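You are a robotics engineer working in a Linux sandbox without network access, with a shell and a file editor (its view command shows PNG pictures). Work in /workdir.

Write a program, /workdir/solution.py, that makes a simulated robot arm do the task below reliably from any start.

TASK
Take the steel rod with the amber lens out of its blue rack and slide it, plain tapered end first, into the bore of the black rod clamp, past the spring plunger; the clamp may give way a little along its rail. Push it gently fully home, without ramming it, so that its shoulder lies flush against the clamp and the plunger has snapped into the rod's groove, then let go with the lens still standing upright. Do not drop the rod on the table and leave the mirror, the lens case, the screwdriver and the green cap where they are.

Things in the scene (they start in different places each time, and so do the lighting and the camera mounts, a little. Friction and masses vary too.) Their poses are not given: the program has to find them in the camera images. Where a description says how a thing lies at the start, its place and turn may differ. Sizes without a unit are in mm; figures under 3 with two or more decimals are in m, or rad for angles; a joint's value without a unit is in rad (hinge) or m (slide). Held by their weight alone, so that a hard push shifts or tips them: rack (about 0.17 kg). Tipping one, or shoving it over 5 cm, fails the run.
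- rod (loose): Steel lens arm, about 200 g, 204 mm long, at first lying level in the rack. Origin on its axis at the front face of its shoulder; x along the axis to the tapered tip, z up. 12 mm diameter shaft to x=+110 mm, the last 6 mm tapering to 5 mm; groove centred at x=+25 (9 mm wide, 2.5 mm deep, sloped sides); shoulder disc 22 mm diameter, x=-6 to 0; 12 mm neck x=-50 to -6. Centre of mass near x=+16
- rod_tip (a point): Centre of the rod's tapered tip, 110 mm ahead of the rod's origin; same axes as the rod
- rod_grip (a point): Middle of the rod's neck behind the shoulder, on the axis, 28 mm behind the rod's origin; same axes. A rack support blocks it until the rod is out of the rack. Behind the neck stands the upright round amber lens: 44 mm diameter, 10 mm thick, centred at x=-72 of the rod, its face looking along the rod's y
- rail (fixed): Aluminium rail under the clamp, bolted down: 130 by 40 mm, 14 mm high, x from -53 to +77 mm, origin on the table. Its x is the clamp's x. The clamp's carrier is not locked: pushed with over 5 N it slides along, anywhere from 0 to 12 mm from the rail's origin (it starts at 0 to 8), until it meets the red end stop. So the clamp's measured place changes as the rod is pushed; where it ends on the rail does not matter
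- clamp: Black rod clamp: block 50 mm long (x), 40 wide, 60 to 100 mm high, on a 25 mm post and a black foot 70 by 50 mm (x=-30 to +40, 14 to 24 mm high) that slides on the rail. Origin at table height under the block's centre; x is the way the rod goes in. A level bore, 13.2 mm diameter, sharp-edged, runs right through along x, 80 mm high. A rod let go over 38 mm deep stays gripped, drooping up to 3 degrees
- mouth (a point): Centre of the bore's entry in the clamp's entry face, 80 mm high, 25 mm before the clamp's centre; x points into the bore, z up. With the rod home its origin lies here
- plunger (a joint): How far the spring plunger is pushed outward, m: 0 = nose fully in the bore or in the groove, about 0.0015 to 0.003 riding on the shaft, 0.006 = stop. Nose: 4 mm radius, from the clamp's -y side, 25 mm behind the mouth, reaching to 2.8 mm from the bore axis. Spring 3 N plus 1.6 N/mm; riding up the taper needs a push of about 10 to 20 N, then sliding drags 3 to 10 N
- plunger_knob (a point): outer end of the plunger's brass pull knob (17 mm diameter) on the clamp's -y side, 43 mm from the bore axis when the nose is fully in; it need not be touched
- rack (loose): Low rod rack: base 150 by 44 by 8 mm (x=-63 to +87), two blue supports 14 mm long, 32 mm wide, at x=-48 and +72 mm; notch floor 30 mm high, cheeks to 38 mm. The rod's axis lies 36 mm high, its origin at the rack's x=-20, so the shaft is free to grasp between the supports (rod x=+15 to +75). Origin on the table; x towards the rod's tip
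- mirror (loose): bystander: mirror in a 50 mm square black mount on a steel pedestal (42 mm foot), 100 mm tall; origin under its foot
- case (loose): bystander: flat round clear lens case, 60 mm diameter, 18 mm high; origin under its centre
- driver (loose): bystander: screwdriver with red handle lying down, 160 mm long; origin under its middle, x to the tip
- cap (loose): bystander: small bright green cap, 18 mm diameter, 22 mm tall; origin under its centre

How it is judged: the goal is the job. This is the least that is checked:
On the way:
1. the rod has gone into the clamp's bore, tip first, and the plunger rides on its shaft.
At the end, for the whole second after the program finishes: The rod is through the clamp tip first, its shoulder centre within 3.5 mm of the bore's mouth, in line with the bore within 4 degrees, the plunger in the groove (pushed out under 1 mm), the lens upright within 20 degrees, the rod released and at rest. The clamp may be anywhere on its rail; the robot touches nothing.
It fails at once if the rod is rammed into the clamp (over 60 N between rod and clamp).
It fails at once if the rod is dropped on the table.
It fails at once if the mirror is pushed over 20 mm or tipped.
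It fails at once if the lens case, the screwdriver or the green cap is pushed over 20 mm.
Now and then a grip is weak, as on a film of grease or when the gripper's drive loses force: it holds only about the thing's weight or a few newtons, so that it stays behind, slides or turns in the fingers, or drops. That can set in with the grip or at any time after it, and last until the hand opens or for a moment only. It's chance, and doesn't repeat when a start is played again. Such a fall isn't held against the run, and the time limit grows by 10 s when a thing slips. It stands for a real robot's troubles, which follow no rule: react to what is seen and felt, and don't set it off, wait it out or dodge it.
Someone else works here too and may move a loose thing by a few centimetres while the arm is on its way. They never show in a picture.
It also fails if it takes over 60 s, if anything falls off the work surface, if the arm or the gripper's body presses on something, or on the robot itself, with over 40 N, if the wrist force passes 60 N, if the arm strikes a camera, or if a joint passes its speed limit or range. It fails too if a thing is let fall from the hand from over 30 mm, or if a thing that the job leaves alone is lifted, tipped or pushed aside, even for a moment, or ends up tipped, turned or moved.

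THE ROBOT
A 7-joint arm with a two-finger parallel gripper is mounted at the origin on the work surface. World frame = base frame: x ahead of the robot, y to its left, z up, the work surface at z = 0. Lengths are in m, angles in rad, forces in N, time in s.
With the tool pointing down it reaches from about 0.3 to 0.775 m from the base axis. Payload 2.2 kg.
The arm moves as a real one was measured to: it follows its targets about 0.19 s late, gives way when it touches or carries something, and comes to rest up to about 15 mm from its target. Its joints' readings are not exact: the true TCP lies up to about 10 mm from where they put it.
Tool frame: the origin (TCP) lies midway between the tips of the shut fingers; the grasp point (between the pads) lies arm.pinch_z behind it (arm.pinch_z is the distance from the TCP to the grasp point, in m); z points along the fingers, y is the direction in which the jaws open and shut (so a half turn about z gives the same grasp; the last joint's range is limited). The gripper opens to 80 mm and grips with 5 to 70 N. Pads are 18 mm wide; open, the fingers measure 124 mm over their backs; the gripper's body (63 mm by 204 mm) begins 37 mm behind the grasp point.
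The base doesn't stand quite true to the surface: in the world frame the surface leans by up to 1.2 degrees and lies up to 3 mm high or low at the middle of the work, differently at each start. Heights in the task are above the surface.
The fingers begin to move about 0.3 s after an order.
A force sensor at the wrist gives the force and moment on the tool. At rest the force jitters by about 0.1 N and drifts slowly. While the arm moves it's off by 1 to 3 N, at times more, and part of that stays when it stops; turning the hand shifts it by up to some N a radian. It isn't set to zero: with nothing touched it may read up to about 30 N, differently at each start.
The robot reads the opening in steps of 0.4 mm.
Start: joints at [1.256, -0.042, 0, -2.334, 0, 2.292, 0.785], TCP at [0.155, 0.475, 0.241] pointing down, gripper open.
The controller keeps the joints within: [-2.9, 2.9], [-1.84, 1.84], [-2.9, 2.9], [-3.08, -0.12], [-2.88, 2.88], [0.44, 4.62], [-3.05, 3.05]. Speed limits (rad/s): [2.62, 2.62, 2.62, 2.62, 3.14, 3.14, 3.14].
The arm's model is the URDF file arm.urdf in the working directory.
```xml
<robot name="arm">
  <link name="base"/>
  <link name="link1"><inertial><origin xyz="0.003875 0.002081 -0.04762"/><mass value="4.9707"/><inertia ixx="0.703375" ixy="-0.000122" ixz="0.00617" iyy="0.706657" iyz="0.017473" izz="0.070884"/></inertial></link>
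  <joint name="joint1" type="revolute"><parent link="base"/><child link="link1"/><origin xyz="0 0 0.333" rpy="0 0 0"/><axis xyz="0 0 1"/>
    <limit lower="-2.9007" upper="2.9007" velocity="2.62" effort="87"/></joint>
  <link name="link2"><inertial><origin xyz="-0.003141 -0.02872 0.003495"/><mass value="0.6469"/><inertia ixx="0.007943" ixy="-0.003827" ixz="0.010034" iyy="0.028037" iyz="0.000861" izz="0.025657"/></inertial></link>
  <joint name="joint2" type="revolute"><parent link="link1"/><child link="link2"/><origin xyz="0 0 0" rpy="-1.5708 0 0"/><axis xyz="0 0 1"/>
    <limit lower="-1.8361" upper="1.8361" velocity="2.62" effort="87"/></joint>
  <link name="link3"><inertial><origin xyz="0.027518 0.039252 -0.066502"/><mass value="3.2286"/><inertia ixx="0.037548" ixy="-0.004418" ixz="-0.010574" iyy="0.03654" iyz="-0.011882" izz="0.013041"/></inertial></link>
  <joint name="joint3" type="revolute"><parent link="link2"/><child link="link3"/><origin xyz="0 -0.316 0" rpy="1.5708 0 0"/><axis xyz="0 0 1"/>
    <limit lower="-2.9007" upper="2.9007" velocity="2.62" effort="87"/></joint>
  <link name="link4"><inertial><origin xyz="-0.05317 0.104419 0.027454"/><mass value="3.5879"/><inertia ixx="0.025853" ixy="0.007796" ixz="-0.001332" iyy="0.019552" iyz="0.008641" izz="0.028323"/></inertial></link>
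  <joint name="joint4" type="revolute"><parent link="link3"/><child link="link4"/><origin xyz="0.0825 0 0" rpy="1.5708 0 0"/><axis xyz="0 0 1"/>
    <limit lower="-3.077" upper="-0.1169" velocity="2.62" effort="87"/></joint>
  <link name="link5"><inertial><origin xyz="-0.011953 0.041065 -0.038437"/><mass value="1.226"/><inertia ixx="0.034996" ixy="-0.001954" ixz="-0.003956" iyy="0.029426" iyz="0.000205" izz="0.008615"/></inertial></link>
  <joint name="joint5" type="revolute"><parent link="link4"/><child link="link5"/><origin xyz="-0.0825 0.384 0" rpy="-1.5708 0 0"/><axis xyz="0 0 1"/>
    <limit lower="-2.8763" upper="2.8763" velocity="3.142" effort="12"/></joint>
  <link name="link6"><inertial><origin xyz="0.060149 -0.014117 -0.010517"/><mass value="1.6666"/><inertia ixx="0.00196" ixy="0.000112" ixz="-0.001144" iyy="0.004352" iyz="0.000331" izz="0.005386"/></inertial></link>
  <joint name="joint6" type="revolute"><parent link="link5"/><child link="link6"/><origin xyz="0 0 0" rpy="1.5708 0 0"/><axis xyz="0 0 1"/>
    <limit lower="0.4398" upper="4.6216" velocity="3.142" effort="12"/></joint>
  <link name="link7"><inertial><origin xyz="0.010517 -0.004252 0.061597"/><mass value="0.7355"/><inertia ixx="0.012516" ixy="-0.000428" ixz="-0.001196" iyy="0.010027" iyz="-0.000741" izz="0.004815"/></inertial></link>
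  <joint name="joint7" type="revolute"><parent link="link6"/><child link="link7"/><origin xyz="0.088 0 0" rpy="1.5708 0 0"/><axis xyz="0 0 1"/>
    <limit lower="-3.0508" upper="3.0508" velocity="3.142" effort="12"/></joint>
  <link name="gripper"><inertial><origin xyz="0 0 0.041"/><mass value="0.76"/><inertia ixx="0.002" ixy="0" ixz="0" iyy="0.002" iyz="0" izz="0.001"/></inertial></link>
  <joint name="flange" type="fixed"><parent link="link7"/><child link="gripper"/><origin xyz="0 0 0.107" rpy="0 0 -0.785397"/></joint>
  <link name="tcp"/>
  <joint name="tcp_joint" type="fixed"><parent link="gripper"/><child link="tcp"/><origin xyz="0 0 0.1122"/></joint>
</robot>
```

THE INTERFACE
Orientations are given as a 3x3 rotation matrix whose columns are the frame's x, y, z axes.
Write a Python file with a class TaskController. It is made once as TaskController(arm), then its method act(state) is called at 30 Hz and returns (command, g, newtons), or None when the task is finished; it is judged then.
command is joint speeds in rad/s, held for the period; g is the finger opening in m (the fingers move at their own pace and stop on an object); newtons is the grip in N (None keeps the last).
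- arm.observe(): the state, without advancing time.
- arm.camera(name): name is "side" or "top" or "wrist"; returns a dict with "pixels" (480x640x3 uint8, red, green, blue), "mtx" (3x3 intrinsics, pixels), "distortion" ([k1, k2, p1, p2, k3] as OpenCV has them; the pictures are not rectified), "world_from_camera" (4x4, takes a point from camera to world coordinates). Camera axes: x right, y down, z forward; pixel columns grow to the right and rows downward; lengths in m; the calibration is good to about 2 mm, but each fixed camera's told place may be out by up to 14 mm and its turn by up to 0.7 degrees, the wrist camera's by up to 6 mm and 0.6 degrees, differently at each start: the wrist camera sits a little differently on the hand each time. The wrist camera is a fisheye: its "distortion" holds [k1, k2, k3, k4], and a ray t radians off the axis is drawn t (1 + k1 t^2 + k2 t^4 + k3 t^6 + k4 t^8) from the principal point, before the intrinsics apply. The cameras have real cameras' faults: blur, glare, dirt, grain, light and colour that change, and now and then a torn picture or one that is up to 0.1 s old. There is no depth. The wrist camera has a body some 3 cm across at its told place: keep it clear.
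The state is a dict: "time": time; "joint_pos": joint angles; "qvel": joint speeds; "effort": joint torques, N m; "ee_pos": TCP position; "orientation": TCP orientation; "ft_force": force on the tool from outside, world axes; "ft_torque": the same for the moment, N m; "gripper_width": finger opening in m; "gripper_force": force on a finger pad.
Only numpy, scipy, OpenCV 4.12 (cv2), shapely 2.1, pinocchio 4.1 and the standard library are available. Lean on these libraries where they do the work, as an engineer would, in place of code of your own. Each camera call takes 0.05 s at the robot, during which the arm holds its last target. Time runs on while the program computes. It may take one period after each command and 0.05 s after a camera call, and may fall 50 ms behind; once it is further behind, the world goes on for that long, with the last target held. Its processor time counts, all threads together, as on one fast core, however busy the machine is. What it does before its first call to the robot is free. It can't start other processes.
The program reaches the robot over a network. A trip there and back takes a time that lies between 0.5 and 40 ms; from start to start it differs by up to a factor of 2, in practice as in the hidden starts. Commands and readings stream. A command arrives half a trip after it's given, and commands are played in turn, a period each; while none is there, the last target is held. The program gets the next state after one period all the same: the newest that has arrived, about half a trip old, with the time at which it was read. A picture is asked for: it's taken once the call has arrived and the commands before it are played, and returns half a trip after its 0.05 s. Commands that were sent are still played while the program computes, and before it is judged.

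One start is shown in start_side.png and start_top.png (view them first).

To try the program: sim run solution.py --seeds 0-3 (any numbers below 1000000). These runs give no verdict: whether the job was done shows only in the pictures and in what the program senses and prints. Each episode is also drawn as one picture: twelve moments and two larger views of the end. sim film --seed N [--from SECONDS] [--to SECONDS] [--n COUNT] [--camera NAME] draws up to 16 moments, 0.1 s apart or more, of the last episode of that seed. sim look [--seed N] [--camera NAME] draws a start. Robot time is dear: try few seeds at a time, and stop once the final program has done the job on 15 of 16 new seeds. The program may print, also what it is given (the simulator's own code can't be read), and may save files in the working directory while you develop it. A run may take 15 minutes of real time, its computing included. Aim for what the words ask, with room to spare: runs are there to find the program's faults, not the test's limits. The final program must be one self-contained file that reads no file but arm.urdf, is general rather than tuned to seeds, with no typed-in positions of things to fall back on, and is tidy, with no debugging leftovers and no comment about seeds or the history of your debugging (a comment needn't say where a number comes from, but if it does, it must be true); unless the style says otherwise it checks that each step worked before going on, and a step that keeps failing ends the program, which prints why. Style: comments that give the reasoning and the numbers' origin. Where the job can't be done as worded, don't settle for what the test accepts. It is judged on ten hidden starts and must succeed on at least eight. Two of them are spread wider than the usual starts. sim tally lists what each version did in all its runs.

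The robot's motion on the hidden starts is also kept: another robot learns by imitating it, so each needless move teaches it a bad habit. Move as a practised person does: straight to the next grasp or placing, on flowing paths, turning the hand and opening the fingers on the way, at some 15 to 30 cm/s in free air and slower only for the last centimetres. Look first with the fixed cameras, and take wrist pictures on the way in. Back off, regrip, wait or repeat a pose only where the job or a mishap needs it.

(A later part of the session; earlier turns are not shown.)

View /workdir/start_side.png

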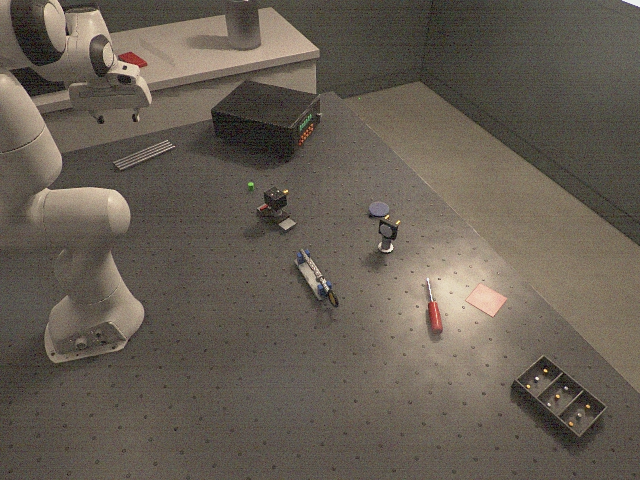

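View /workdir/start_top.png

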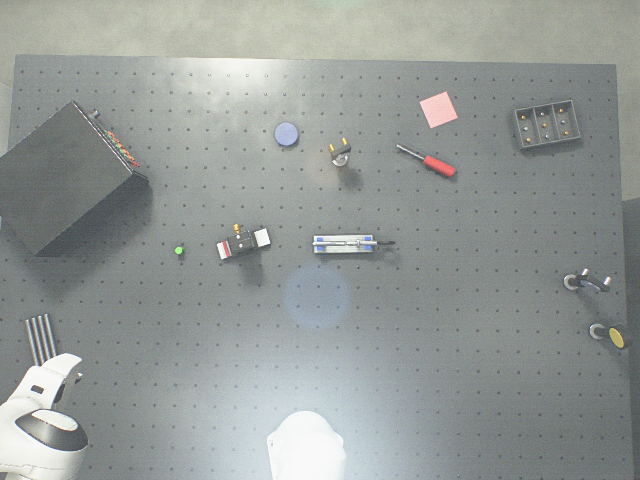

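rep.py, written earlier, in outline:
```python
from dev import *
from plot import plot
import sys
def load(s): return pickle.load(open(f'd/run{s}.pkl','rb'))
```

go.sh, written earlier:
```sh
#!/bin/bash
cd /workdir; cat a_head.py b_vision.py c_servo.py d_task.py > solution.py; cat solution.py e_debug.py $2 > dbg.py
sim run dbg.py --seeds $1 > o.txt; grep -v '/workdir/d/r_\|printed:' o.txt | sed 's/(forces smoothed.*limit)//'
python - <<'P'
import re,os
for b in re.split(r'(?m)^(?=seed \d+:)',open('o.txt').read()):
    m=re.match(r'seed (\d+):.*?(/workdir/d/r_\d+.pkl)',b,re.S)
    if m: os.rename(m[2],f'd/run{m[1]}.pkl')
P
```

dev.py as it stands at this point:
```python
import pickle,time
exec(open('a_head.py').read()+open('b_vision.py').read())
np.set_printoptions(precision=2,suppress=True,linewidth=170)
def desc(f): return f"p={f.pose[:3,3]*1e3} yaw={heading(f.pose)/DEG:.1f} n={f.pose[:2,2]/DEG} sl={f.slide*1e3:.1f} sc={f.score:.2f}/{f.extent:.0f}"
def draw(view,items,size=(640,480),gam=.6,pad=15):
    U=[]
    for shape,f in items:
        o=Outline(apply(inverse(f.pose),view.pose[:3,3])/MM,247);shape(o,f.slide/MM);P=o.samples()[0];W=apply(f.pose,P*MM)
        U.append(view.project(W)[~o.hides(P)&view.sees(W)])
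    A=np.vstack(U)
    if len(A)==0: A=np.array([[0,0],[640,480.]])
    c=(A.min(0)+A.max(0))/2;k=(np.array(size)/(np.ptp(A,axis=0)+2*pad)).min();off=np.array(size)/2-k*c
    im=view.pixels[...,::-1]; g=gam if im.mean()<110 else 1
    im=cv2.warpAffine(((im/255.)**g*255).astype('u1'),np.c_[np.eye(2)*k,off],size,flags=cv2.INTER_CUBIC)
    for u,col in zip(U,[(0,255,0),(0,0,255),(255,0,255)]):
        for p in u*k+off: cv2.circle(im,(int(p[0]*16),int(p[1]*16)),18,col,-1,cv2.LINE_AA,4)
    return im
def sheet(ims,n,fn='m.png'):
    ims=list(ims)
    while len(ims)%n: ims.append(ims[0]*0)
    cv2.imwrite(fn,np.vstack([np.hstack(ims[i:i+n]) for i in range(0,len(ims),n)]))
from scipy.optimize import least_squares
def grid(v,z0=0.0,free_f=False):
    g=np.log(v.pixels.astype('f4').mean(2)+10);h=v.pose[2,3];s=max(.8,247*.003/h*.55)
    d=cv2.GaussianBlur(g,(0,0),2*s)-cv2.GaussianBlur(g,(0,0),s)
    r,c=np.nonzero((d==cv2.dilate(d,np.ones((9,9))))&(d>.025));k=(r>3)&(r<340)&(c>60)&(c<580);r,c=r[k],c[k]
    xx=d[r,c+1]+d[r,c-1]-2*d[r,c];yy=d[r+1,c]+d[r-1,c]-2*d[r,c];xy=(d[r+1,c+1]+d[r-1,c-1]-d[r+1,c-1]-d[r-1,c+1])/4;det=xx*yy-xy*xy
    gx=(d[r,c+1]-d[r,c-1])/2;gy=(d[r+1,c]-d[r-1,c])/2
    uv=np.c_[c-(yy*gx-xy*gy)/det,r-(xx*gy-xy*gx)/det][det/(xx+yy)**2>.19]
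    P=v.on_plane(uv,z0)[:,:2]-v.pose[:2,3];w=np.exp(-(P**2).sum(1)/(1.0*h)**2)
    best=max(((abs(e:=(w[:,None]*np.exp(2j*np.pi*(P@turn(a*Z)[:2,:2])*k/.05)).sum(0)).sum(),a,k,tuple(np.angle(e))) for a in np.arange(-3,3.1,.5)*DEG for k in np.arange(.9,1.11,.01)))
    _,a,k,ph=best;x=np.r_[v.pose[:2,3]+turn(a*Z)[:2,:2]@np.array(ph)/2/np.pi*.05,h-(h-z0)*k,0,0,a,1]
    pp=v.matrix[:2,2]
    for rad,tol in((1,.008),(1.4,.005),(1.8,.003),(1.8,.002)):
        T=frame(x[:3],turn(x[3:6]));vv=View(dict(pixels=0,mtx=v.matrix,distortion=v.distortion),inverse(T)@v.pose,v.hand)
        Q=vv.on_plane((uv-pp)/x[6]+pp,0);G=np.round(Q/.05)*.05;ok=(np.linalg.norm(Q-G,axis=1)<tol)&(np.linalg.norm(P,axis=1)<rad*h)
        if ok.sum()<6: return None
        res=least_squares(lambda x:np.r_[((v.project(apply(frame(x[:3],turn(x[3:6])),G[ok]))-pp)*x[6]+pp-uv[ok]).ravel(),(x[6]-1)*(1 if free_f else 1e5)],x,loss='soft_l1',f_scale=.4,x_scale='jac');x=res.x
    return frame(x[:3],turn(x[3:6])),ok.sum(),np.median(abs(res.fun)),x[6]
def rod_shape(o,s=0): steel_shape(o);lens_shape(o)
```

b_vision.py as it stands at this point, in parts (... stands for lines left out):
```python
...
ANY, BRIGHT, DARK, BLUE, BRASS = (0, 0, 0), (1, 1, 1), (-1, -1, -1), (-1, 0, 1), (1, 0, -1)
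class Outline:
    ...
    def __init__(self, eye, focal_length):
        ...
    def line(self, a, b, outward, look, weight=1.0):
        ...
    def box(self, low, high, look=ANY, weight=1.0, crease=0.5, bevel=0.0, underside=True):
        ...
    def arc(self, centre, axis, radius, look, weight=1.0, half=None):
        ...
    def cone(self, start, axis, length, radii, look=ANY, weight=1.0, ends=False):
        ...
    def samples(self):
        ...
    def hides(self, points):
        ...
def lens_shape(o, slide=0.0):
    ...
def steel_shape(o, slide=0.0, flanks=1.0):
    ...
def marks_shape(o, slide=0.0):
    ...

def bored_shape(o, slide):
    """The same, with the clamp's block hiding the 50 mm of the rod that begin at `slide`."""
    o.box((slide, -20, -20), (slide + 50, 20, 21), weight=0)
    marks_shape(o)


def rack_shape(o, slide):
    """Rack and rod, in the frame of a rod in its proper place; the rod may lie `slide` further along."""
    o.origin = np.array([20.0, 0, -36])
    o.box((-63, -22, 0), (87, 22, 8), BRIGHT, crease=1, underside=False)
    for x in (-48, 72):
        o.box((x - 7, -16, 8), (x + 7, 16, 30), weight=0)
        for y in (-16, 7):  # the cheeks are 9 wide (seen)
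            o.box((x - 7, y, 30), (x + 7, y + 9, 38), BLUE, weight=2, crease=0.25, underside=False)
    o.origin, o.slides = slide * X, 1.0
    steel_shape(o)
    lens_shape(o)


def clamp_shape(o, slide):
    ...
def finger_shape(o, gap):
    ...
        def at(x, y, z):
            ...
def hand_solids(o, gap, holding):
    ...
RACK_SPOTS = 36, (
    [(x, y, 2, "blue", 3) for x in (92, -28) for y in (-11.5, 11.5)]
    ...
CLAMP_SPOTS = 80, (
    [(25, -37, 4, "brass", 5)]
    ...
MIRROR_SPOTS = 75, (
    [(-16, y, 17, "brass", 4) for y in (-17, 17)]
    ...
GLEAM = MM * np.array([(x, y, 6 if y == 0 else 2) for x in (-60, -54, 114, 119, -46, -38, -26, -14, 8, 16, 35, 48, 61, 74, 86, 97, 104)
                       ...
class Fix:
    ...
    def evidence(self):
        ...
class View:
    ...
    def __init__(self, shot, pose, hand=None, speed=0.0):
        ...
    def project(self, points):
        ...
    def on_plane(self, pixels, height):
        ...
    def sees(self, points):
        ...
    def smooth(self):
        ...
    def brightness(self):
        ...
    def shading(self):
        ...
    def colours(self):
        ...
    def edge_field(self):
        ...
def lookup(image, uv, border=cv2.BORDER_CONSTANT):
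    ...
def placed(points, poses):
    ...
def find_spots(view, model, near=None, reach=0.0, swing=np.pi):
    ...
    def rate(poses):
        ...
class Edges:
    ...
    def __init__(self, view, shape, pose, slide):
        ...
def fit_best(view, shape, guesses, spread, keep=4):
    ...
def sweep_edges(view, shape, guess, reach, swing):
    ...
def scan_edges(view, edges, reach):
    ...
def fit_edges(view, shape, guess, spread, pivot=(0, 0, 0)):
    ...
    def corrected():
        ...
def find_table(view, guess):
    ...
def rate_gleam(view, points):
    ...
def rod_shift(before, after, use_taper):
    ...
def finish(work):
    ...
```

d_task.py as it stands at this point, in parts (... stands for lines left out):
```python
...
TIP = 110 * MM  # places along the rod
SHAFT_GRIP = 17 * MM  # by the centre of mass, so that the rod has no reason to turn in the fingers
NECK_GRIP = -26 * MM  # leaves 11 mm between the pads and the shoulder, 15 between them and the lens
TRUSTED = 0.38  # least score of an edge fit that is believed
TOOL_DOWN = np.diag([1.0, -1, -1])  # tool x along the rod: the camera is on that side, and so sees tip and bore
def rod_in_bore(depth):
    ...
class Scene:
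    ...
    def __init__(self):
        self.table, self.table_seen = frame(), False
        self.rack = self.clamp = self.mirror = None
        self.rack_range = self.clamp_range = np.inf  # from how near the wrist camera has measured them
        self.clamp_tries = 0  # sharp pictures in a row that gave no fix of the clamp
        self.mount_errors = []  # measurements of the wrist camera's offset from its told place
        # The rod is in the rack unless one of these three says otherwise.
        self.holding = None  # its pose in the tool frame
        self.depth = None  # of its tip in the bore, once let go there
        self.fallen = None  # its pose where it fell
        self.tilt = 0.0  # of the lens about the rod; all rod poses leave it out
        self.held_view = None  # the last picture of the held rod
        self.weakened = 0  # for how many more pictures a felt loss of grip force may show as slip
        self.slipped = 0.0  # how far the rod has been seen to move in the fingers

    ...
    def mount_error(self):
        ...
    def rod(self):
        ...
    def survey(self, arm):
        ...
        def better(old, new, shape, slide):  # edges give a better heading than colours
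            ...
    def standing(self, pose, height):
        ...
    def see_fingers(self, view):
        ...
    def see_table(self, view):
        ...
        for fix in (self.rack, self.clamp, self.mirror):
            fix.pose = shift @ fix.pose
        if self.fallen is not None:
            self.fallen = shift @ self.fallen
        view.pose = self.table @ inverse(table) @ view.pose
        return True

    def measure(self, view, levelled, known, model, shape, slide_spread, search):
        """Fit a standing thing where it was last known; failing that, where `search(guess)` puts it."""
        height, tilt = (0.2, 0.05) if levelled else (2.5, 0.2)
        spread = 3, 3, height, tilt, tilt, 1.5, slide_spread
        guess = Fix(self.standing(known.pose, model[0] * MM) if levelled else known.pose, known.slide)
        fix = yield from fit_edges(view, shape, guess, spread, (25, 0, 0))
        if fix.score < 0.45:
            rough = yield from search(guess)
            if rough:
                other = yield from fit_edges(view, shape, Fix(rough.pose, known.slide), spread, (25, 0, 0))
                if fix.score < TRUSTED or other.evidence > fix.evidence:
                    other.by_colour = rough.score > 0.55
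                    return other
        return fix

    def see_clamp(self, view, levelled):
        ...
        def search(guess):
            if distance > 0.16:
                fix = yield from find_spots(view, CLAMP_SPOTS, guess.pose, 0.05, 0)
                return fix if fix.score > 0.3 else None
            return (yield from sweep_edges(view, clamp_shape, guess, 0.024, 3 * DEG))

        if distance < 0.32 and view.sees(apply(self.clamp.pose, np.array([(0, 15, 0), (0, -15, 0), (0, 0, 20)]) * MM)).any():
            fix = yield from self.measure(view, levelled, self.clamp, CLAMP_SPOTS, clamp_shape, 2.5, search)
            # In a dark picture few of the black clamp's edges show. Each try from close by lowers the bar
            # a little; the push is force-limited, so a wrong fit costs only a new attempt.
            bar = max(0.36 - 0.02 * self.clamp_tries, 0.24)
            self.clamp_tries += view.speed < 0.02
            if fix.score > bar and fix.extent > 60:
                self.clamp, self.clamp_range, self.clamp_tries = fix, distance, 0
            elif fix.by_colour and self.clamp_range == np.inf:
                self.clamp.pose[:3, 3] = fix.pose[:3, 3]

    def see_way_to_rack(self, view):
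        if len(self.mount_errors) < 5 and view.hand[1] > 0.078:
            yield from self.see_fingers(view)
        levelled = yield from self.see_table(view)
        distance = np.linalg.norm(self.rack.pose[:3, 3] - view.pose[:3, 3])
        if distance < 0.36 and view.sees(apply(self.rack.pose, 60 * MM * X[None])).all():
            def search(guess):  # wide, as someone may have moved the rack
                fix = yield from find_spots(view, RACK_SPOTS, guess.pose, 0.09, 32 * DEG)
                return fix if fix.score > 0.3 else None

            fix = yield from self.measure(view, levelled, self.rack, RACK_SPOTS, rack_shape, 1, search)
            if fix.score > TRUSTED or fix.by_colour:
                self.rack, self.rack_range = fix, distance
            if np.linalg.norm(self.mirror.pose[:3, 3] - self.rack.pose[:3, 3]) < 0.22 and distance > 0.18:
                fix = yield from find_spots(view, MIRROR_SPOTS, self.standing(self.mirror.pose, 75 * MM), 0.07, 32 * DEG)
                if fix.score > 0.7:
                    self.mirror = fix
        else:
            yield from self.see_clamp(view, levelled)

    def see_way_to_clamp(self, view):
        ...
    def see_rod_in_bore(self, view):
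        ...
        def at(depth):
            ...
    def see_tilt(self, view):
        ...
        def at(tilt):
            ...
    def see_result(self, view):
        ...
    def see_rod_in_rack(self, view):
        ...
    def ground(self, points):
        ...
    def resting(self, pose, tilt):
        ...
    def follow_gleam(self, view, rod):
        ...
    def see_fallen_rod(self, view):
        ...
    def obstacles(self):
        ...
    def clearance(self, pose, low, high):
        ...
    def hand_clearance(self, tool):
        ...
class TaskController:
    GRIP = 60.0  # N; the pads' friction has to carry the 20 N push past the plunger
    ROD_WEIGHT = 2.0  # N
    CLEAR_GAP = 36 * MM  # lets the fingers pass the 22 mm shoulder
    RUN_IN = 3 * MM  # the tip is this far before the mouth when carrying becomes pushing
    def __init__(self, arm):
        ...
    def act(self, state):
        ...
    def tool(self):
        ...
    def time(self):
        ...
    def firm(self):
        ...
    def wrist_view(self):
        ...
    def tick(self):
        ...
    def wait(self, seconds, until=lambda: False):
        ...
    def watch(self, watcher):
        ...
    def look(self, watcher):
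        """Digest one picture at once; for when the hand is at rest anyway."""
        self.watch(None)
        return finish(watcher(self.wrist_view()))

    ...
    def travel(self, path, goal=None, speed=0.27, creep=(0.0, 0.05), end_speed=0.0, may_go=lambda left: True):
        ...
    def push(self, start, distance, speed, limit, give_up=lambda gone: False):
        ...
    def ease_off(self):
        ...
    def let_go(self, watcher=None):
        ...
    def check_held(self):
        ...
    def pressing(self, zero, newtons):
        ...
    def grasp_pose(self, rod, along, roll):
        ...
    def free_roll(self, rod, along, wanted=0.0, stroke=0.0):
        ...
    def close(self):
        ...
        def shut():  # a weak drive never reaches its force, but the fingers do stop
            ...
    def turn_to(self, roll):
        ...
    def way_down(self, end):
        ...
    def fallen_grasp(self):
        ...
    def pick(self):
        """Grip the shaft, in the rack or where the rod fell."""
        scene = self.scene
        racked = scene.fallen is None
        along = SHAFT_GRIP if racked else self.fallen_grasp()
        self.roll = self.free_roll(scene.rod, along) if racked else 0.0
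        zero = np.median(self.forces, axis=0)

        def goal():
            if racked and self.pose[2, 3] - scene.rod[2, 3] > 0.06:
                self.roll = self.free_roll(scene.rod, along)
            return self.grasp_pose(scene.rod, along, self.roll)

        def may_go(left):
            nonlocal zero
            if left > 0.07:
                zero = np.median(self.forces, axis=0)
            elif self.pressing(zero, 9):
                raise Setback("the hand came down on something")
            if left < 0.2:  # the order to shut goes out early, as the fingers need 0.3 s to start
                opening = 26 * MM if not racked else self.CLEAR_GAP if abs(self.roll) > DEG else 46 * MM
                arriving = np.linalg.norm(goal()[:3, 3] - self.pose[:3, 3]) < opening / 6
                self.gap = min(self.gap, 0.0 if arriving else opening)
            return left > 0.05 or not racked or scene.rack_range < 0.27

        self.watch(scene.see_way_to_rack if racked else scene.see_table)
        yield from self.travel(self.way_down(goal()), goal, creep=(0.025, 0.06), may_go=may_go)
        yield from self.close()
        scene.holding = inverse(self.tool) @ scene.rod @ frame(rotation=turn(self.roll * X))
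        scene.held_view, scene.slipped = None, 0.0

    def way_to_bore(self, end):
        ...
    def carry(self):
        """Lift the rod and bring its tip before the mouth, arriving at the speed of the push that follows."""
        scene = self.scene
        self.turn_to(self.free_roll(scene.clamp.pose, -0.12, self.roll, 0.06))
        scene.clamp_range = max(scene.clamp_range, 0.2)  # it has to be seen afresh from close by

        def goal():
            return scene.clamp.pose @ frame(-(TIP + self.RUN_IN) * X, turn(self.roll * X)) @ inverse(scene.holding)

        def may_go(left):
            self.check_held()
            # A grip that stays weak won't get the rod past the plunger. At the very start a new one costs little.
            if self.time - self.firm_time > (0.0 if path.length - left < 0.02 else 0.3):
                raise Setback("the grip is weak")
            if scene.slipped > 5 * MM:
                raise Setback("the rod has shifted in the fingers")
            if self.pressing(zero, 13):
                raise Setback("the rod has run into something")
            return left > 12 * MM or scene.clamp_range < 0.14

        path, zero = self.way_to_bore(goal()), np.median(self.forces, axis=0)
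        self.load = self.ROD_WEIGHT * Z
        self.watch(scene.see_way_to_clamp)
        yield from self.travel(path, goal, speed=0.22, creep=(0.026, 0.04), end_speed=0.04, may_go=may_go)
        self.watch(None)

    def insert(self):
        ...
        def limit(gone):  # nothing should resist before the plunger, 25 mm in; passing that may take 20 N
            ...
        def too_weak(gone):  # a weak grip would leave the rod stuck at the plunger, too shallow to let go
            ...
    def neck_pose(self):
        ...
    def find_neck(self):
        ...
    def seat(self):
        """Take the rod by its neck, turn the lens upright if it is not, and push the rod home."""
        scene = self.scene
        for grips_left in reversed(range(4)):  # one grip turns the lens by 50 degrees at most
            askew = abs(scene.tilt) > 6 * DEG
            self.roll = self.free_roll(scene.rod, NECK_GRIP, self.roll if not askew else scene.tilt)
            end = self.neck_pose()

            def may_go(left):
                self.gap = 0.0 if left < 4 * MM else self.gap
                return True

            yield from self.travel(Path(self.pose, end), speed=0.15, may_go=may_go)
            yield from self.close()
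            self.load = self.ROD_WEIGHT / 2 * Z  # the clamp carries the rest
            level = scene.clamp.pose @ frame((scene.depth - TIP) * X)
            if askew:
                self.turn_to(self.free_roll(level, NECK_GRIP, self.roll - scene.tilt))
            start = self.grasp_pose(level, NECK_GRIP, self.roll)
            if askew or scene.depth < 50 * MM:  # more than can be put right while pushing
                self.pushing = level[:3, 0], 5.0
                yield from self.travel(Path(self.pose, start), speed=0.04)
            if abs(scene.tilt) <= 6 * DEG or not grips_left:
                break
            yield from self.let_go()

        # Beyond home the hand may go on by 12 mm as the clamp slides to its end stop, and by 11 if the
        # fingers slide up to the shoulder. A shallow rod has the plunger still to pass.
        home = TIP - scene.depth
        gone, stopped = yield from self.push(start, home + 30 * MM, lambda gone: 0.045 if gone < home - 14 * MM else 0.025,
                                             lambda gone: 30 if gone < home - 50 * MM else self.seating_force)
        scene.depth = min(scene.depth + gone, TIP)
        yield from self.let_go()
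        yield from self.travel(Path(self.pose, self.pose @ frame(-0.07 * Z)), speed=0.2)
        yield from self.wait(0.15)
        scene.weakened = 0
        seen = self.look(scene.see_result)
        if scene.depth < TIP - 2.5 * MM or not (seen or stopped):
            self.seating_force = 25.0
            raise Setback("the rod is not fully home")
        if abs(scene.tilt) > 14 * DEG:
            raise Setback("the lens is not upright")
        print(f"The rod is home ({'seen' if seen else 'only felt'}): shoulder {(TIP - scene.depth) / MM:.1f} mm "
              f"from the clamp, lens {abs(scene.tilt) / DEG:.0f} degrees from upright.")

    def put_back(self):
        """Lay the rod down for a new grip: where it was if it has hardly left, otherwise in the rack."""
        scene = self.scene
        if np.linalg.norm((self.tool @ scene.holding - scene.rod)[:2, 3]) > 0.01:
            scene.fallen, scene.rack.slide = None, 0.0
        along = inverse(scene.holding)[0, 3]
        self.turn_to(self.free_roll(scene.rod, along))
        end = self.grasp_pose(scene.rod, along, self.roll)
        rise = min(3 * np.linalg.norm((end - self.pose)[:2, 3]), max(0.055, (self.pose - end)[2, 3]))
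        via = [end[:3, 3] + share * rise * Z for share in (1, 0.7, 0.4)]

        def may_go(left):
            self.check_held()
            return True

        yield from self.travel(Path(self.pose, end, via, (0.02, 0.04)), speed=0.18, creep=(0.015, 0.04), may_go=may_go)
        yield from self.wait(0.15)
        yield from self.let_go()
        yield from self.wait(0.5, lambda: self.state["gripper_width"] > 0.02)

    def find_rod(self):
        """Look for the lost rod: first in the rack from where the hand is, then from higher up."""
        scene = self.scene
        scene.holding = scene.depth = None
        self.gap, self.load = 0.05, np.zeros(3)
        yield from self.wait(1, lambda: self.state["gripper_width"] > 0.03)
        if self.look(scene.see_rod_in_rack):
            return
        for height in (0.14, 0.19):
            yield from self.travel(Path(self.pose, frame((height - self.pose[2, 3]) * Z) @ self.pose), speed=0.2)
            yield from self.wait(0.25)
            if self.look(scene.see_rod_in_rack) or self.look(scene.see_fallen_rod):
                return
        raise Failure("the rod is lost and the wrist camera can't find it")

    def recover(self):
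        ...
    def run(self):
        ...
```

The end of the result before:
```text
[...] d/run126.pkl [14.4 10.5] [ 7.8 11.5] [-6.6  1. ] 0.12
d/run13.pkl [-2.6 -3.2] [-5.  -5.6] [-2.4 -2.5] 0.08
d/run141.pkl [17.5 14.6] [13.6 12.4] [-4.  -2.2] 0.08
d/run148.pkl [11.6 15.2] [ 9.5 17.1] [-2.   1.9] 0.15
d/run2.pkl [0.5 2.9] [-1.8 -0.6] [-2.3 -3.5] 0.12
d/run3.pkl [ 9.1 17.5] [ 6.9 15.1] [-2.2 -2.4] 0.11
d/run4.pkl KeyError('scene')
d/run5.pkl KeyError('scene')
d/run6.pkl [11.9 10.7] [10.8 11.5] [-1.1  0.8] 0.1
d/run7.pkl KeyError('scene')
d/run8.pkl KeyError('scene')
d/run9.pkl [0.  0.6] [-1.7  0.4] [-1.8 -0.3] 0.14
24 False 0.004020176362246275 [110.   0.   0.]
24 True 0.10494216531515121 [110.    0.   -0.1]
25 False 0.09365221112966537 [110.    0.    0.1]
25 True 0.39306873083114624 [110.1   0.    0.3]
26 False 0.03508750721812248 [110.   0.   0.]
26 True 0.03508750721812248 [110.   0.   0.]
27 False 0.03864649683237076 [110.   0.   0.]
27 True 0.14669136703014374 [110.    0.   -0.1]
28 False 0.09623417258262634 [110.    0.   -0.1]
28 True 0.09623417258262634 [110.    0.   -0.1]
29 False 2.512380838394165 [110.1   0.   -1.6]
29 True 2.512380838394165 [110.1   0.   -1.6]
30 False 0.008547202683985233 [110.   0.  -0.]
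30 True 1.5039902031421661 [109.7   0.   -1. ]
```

```bash
cd /workdir && python - <<'E'
def sub(f,a,b):
    s=open(f).read();assert s.count(a)==1,(a,s.count(a));open(f,'w').write(s.replace(a,b))
v,d='b_vision.py','d_task.py'
sub(v,'''def rack_shape(o, slide):
    """Rack and rod, in the frame of a rod in its proper place; the rod may lie `slide` further along."""
''','''def empty_rack_shape(o, slide=0.0):
    """In the frame of a rod in its proper place."""
''')
sub(v,'''    o.origin, o.slides = slide * X, 1.0
    steel_shape(o)''','''

def rack_shape(o, slide):
    """The same with the rod, which may lie `slide` further along."""
    empty_rack_shape(o)
    o.origin, o.slides = slide * X, 1.0
    steel_shape(o)''')
sub(d,'''        self.clamp_tries = 0  # sharp''','''        self.anchored = False  # whether the wrist camera has measured anything that the fixed ones found
        self.clamp_tries = 0  # sharp''')
sub(d,'''    def measure(self, view,''','''    def anchor(self, known, fix):
        """The fixed camera's error, up to 30 mm, is the same for all things to within about 7. So the first
        one that the wrist camera measures takes the others along."""
        if not self.anchored:
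            shift = frame(capped((fix.pose - known.pose)[:3, 3] * (1, 1, 0), 25 * MM))
            for thing in (self.rack, self.clamp, self.mirror):
                thing.pose = shift @ thing.pose
            self.anchored = True

    def measure(self, view,''')
sub(d,'''            return (yield from sweep_edges(view, clamp_shape, guess, 0.024, 3 * DEG))''',
'''            reach = min(24 + 6 * self.clamp_tries, 48) * MM
            return (yield from sweep_edges(view, clamp_shape, guess, reach, 3 * DEG))''')
sub(d,'''                self.clamp, self.clamp_range, self.clamp_tries = fix, distance, 0
            elif fix.by_colour and self.clamp_range == np.inf:
''','''                self.anchor(self.clamp, fix)
                self.clamp, self.clamp_range, self.clamp_tries = fix, distance, 0
            elif fix.by_colour and self.clamp_range == np.inf:
                self.anchor(self.clamp, fix)
''')
sub(d,'''    def see_way_to_rack(self, view):
        if len(self.mount_errors) < 5 and view.hand[1] > 0.078:
            yield from self.see_fingers(view)
        levelled = yield from self.see_table(view)
        distance = np.linalg.norm(self.rack.pose[:3, 3] - view.pose[:3, 3])
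        if distance < 0.36 and view.sees(apply(self.rack.pose, 60 * MM * X[None])).all():
            def search(guess):  # wide, as someone may have moved the rack
                fix = yield from find_spots(view, RACK_SPOTS, guess.pose, 0.09, 32 * DEG)
                return fix if fix.score > 0.3 else None

            fix = yield from self.measure(view, levelled, self.rack, RACK_SPOTS, rack_shape, 1, search)
            if fix.score > TRUSTED or fix.by_colour:
                self.rack, self.rack_range = fix, distance
''','''    def see_rack(self, view, levelled, shape):
        def search(guess):  # wide, as someone may have moved the rack
            fix = yield from find_spots(view, RACK_SPOTS, guess.pose, 0.09, 32 * DEG)
            return fix if fix.score > 0.3 else None

        fix = yield from self.measure(view, levelled, self.rack, RACK_SPOTS, shape, 1, search)
        if fix.score > TRUSTED and fix.extent > 40 or fix.by_colour:
            self.anchor(self.rack, fix)
            self.rack, self.rack_range = fix, np.linalg.norm(fix.pose[:3, 3] - view.pose[:3, 3])

    def see_way_back(self, view):
        levelled = yield from self.see_table(view)
        if np.linalg.norm(self.rack.pose[:3, 3] - view.pose[:3, 3]) < 0.2:
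            yield from self.see_rack(view, levelled, empty_rack_shape)

    def see_way_to_rack(self, view):
        if len(self.mount_errors) < 5 and view.hand[1] > 0.078:
            yield from self.see_fingers(view)
        levelled = yield from self.see_table(view)
        distance = np.linalg.norm(self.rack.pose[:3, 3] - view.pose[:3, 3])
        if distance < 0.36 and view.sees(apply(self.rack.pose, 60 * MM * X[None])).all():
            yield from self.see_rack(view, levelled, rack_shape)
''')
sub(d,'''        scene.holding = inverse(self.tool) @ scene.rod @ frame(rotation=turn(self.roll * X))
''','''        # The pads have centred the rod and squared it up; only its height and pitch stay as they were.
        rod = inverse(self.tool) @ scene.rod
        scene.holding = frame(rod[:3, 3] * (1, 0, 1), turn(-np.arcsin(rod[2, 0]) * Y) @ TOOL_DOWN)
''')
sub(d,'''            scene.fallen, scene.rack.slide = None, 0.0
        along = inverse(scene.holding)[0, 3]
        self.turn_to(self.free_roll(scene.rod, along))
        end = self.grasp_pose(scene.rod, along, self.roll)
''','''            scene.fallen, scene.rack.slide = None, 0.0
            self.watch(scene.see_way_back)
        along = inverse(scene.holding)[0, 3]
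        self.turn_to(self.free_roll(scene.rod, along))

        def goal():
            return self.grasp_pose(scene.rod, along, self.roll)

        def may_go(left):
            self.check_held()
            return True

        end = goal()
''')
sub(d,'''(1, 0.7, 0.4)]

        def may_go(left):
            self.check_held()
            return True

        yield from self.travel(Path(self.pose, end, via, (0.02, 0.04)), speed=0.18, creep=(0.015, 0.04), may_go=may_go)
''','''(1, 0.7, 0.4)]
        yield from self.travel(Path(self.pose, end, via, (0.02, 0.04)), goal, 0.18, (0.015, 0.04), may_go=may_go)
        self.watch(None)
''')
sub(d,'''        scene.holding = scene.depth = None
''','''        self.watch(None)
        scene.holding = scene.depth = None
''')
sub(d,'''        yield from self.wait(0.15)
        scene.weakened = 0
        seen = self.look(scene.see_result)
''','''        yield from self.wait(0.3)  # for the lagging arm to stop
        scene.weakened = 0
        seen = self.look(scene.see_result) or self.look(scene.see_result)  # one picture may be torn
''')
E
python rep.py 11 1 4 | grep -v finger | head -40; ./go.sh 107,11
```

```text
#4 t=1.09 v=0.259 z=0.323 table [(array([ 1.5 , -4.9 , -2.42]), array([-1.37, -0.1 ]))]
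#5 t=1.38 v=0.274 z=0.320 table [(array([-0.71, -1.34, -0.6 ]), array([-1.49, -0.06]))]
#6 t=1.66 v=0.270 z=0.313 table [(array([-0.23, -2.81, -0.24]), array([-1.51, -0.  ]))]
#7 t=1.94 v=0.274 z=0.308 table [(array([-1.05, -1.88, -0.51]), array([-1.65,  0.12]))]
#8 t=2.23 v=0.272 z=0.302 table [(array([-1.03, -2.79, -0.38]), array([-1.66,  0.23]))]
     clamp p=[444.92  17.25  80.48] yaw=71.4 n=[-1.46  0.01] sl=-7.2 sc=0.13/131 @2.31
     clamp p=[460.55  30.18  80.29] yaw=66.1 n=[-1.45  0.17] sl=-1.1 sc=0.25/131 @2.41
#9 t=2.51 v=0.271 z=0.295 table [(array([-1.59, -2.88,  0.8 ]), array([-1.52,  0.35]))]
     clamp p=[461.16  30.02  81.42] yaw=70.8 n=[-1.48  0.07] sl=-1.9 sc=0.25/164 @2.59
     clamp p=[465.34  20.52  81.37] yaw=72.0 n=[-1.47  0.07] sl=-0.7 sc=0.28/159 @2.69
#10 t=2.79 v=0.271 z=0.287 table [(array([-2.22, -1.01, -0.72]), array([-1.64,  0.65]))]
     clamp p=[463.85  19.39  81.12] yaw=72.0 n=[-1.5   0.16] sl=-1.4 sc=0.21/185 @2.88
     clamp p=[463.8   19.31  81.18] yaw=72.8 n=[-1.5   0.12] sl=-1.2 sc=0.22/183 @2.98
#11 t=3.05 v=0.262 z=0.279 table [(array([-1.79, -2.58, -0.26]), array([-1.51,  0.65]))]
     clamp p=[461.39  16.91  80.82] yaw=71.4 n=[-1.5   0.25] sl=-0.4 sc=0.25/159 @3.13
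     clamp p=[461.48  16.97  80.88] yaw=71.7 n=[-1.5   0.22] sl=-0.5 sc=0.24/156 @3.23
#12 t=3.33 v=0.269 z=0.268 table [(array([-2.72, -1.07,  0.3 ]), array([-1.49,  0.83]))]
     rack p=[ 524.26 -352.46   40.67] yaw=121.0 n=[-1.5   0.35] sl=-0.5 sc=0.44/118 @3.42
     rack p=[ 527.93 -358.62   40.65] yaw=121.2 n=[-1.49  0.37] sl=-0.3 sc=0.46/110 @3.52
#13 t=3.62 v=0.264 z=0.243 table [(array([-3.11, -1.5 , -0.12]), array([-1.46,  0.88]))]
     rack p=[ 524.51 -356.8    40.93] yaw=121.2 n=[-1.49  0.45] sl=0.4 sc=0.39/199 @3.70
     rack p=[ 525.77 -358.99   40.98] yaw=121.2 n=[-1.5  0.4] sl=-0.6 sc=0.40/193 @3.80
#14 t=3.90 v=0.211 z=0.201 table [(array([-2.83, -1.2 , -0.35]), array([-1.52,  1.14]))]
     rack p=[ 522.22 -357.05   40.99] yaw=121.3 n=[-1.5   0.59] sl=-0.8 sc=0.50/291 @3.98
     rack p=[ 522.19 -357.02   41.09] yaw=121.3 n=[-1.52  0.55] sl=-0.8 sc=0.49/291 @4.08
seed 107: ran (54.03 s, 0.62 s of it while the program computed)
  peaks : {'wrist_N': 15.16, 'joint_speed': 0.58}
    0.0:pick 4.8:carry At 5.1 s the grip is weak.
    5.1:recover/put_back 6.1:pick 6.7:carry 9.8:insert 12.2:seat At 19.5 s the lens is not upright.
    19.5:recover/let_go 19.7:seat At 25.9 s the lens is not upright.
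    25.9:recover/let_go 26.2:seat At 32.9 s the lens is not upright.
    32.9:recover/let_go 33.1:seat At 39.4 s the lens is not upright.
    39.4:recover/let_go 39.5:seat At 45.8 s the lens is not upright.
    45.8:recover/let_go 46.2:seat Giving up: too many setbacks, the last being that the lens is not upright.
    52.5: 
seed 11: ran (15.99 s, 0.51 s of it while the program computed)
  peaks : {'wrist_N': 14.6, 'joint_speed': 0.46}
    0.0:pick 5.4:carry 7.8:insert 10.1:seat The rod is home (seen): shoulder 0.0 mm from the clamp, lens 2 degrees from upright.
    14.4: 
seed 11 drawn, picture: /workdir/pics/film_55_11.png
seed 107 drawn, picture: /workdir/pics/film_55_107.png
2 run
```

View /workdir/pics/film_55_107.png

```bash
cd /workdir && python rep.py 107 11 60 | grep -v bored; python - <<'E'
from rep import *
L=load(107)
print([(round(s['t'],1),round(s['scene']['tilt']/DEG)) for s in L['shots'] if s['t']>4])
E
```

View /workdir/m.png

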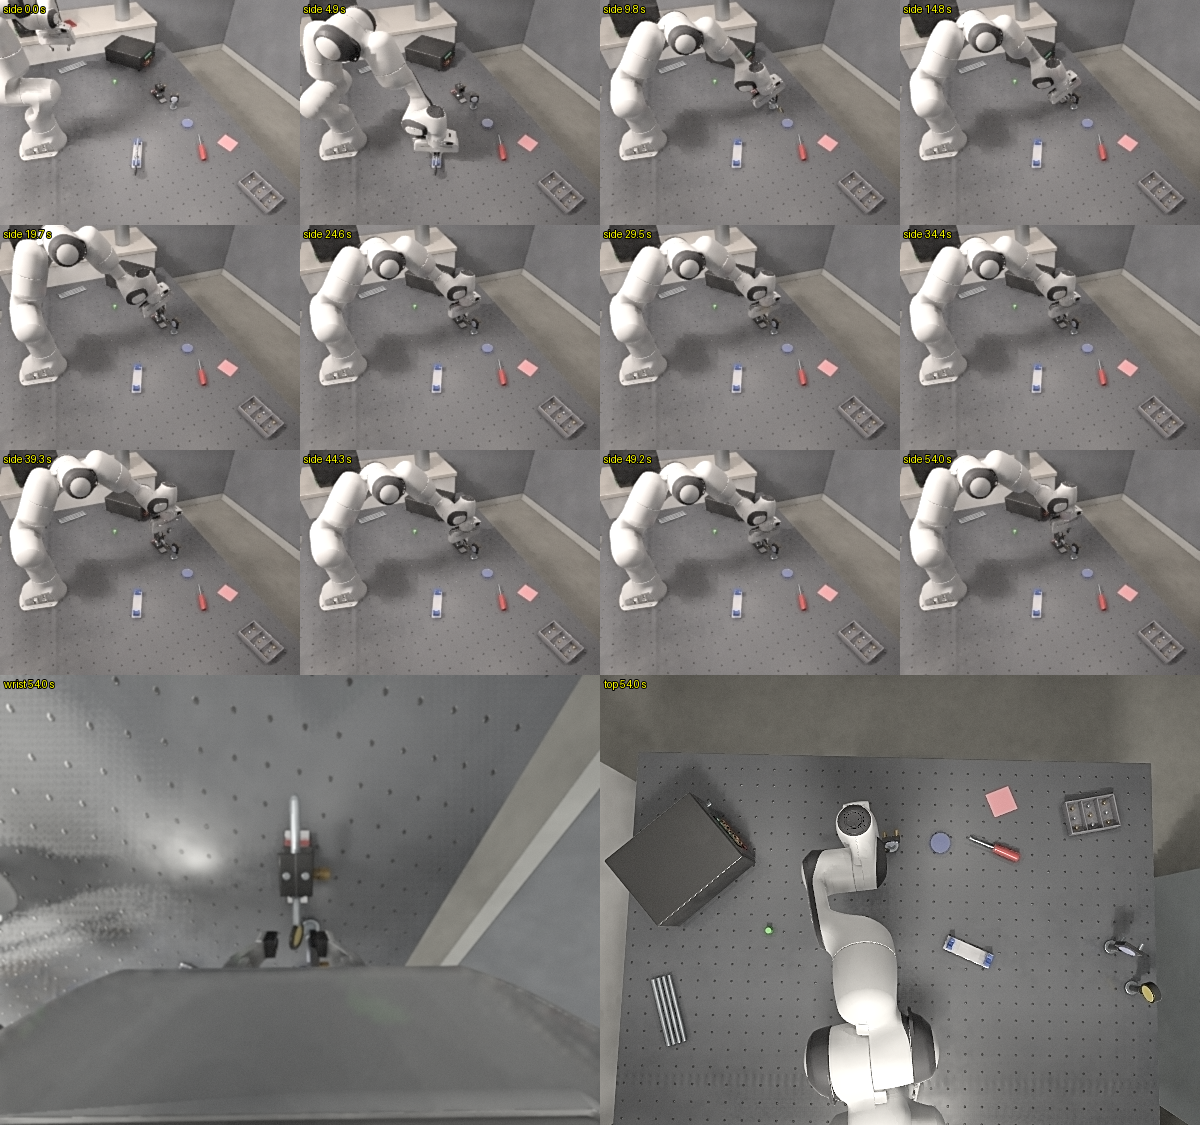

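```text
#33 t=12.15 v=0.006 z=0.163 table [(array([1.73, 1.51, 0.76]), array([-0.19,  0.67]))]
     clamp p=[655.11  92.87  85.3 ] yaw=100.3 n=[-0.16  0.75] sl=-4.9 sc=0.55/260 @12.15
#34 t=19.53 v=0.009 z=0.227 table [(array([0.15, 0.12, 0.36]), array([-0.13,  0.69]))]
     clamp p=[653.75 100.19  85.35] yaw=100.4 n=[-0.15  0.71] sl=-12.0 sc=0.70/218 @19.53
     lens p=[653.84 100.2   84.57] yaw=100.3 n=[-24.59  -3.85] sl=0.0 sc=0.65/31 @19.53
     lens p=[653.05  99.96  84.5 ] yaw=100.1 n=[-16.78  -2.35] sl=0.0 sc=0.43/31 @19.53
     lens p=[653.84 100.2   84.57] yaw=100.3 n=[-24.59  -3.85] sl=0.0 sc=0.65/31 @19.53
#35 t=19.62 v=0.002 z=0.227 table [(array([ 0.2 ,  0.1 , -0.16]), array([-0.14,  0.68]))]
     clamp p=[654.03 100.23  85.17] yaw=100.5 n=[-0.15  0.69] sl=-11.9 sc=0.70/216 @19.62
#36 t=25.93 v=0.002 z=0.239 table [(array([ 0.72, -0.5 ,  0.14]), array([-0.12,  0.37]))]
     clamp p=[654.48  99.55  85.32] yaw=100.3 n=[-0.13  0.47] sl=-12.0 sc=0.72/195 @25.93
     lens p=[654.34  99.84  84.18] yaw=100.2 n=[-22.44  -3.64] sl=0.0 sc=0.37/62 @25.93
     lens p=[654.32  99.86  84.32] yaw=100.3 n=[-20.65  -3.3 ] sl=0.0 sc=0.35/62 @25.93
     lens p=[654.33  99.79  84.2 ] yaw=100.2 n=[-22.29  -3.61] sl=0.0 sc=0.36/62 @25.93
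#37 t=26.11 v=0.001 z=0.239 table [(array([ 0.11, -0.  , -0.01]), array([-0.12,  0.38]))]
     clamp p=[654.57  99.41  85.4 ] yaw=100.3 n=[-0.13  0.4 ] sl=-12.0 sc=0.73/195 @26.11
#38 t=32.92 v=0.005 z=0.239 table [(array([0.2 , 0.04, 0.01]), array([-0.13,  0.33]))]
     clamp p=[654.8   99.4   85.37] yaw=100.4 n=[-0.13  0.35] sl=-12.0 sc=0.66/197 @32.92
     lens p=[654.85  99.54  84.36] yaw=100.3 n=[-21.72  -3.62] sl=0.0 sc=0.41/52 @32.92
     lens p=[654.78  99.61  84.45] yaw=100.3 n=[-20.75  -3.44] sl=0.0 sc=0.40/52 @32.92
     lens p=[654.85  99.55  84.36] yaw=100.3 n=[-21.72  -3.62] sl=0.0 sc=0.40/52 @32.92
#39 t=33.01 v=0.002 z=0.240 table [(array([0.06, 0.04, 0.  ]), array([-0.15,  0.36]))]
     clamp p=[654.87  99.38  85.41] yaw=100.4 n=[-0.15  0.36] sl=-12.0 sc=0.71/196 @33.01
#40 t=39.36 v=0.006 z=0.240 table [(array([-0.24, -0.14, -0.01]), array([-0.11,  0.37]))]
     clamp p=[654.57  99.33  85.43] yaw=100.3 n=[-0.12  0.37] sl=-12.1 sc=0.72/197 @39.36
     lens p=[654.25  99.52  84.39] yaw=100.2 n=[-23.21  -3.86] sl=0.0 sc=0.35/63 @39.36
     lens p=[654.38  99.65  84.4 ] yaw=100.2 n=[-20.55  -3.37] sl=0.0 sc=0.30/63 @39.36
     lens p=[654.2   99.52  84.43] yaw=100.2 n=[-23.88  -3.99] sl=0.0 sc=0.39/63 @39.36
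#41 t=39.45 v=0.003 z=0.240 table [(array([ 0.  , -0.05, -0.04]), array([-0.12,  0.38]))]
     clamp p=[654.6   99.27  85.51] yaw=100.4 n=[-0.12  0.38] sl=-11.9 sc=0.72/197 @39.45
#42 t=45.80 v=0.004 z=0.239 table [(array([-0.11,  0.02, -0.01]), array([-0.13,  0.38]))]
     clamp p=[654.55  99.3   85.49] yaw=100.3 n=[-0.12  0.39] sl=-11.9 sc=0.73/197 @45.80
     lens p=[654.18  99.65  84.35] yaw=100.2 n=[-22.56  -3.74] sl=0.0 sc=0.36/63 @45.80
     lens p=[654.41  99.83  84.35] yaw=100.3 n=[-20.71  -3.39] sl=0.0 sc=0.34/63 @45.80
     lens p=[654.12  99.63  84.35] yaw=100.2 n=[-22.92  -3.81] sl=0.0 sc=0.38/63 @45.80
#43 t=45.96 v=0.002 z=0.240 table [(array([ 0.04,  0.03, -0.01]), array([-0.13,  0.39]))]
     clamp p=[654.57  99.27  85.57] yaw=100.4 n=[-0.13  0.39] sl=-12.0 sc=0.72/197 @45.96
#44 t=52.45 v=0.004 z=0.240 table [(array([-0.02,  0.04, -0.03]), array([-0.12,  0.39]))]
     clamp p=[654.55  99.31  85.59] yaw=100.4 n=[-0.12  0.4 ] sl=-12.0 sc=0.74/197 @52.45
     lens p=[654.24  99.57  84.37] yaw=100.2 n=[-21.63  -3.57] sl=0.0 sc=0.36/63 @52.45
     lens p=[654.37  99.72  84.42] yaw=100.3 n=[-20.41  -3.34] sl=0.0 sc=0.36/63 @52.45
     lens p=[654.24  99.57  84.36] yaw=100.2 n=[-21.62  -3.57] sl=0.0 sc=0.37/63 @52.45
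[(4.2, 0), (4.5, 0), (4.7, 0), (4.9, -25), (6.1, 0), (6.4, 0), (6.7, -25), (7.0, -25), (7.3, -25), (7.6, -25), (7.9, -25), (8.2, -25), (8.4, -25), (8.7, -25), (9.0, -25), (9.3, -25), (9.6, -25), (9.8, -25), (12.2, -25), (19.5, -25), (19.6, -26), (25.9, -26), (26.1, -26), (32.9, -26), (33.0, -23), (39.4, -23), (39.5, -23), (45.8, -23), (46.0, -23), (52.5, -23)]
```

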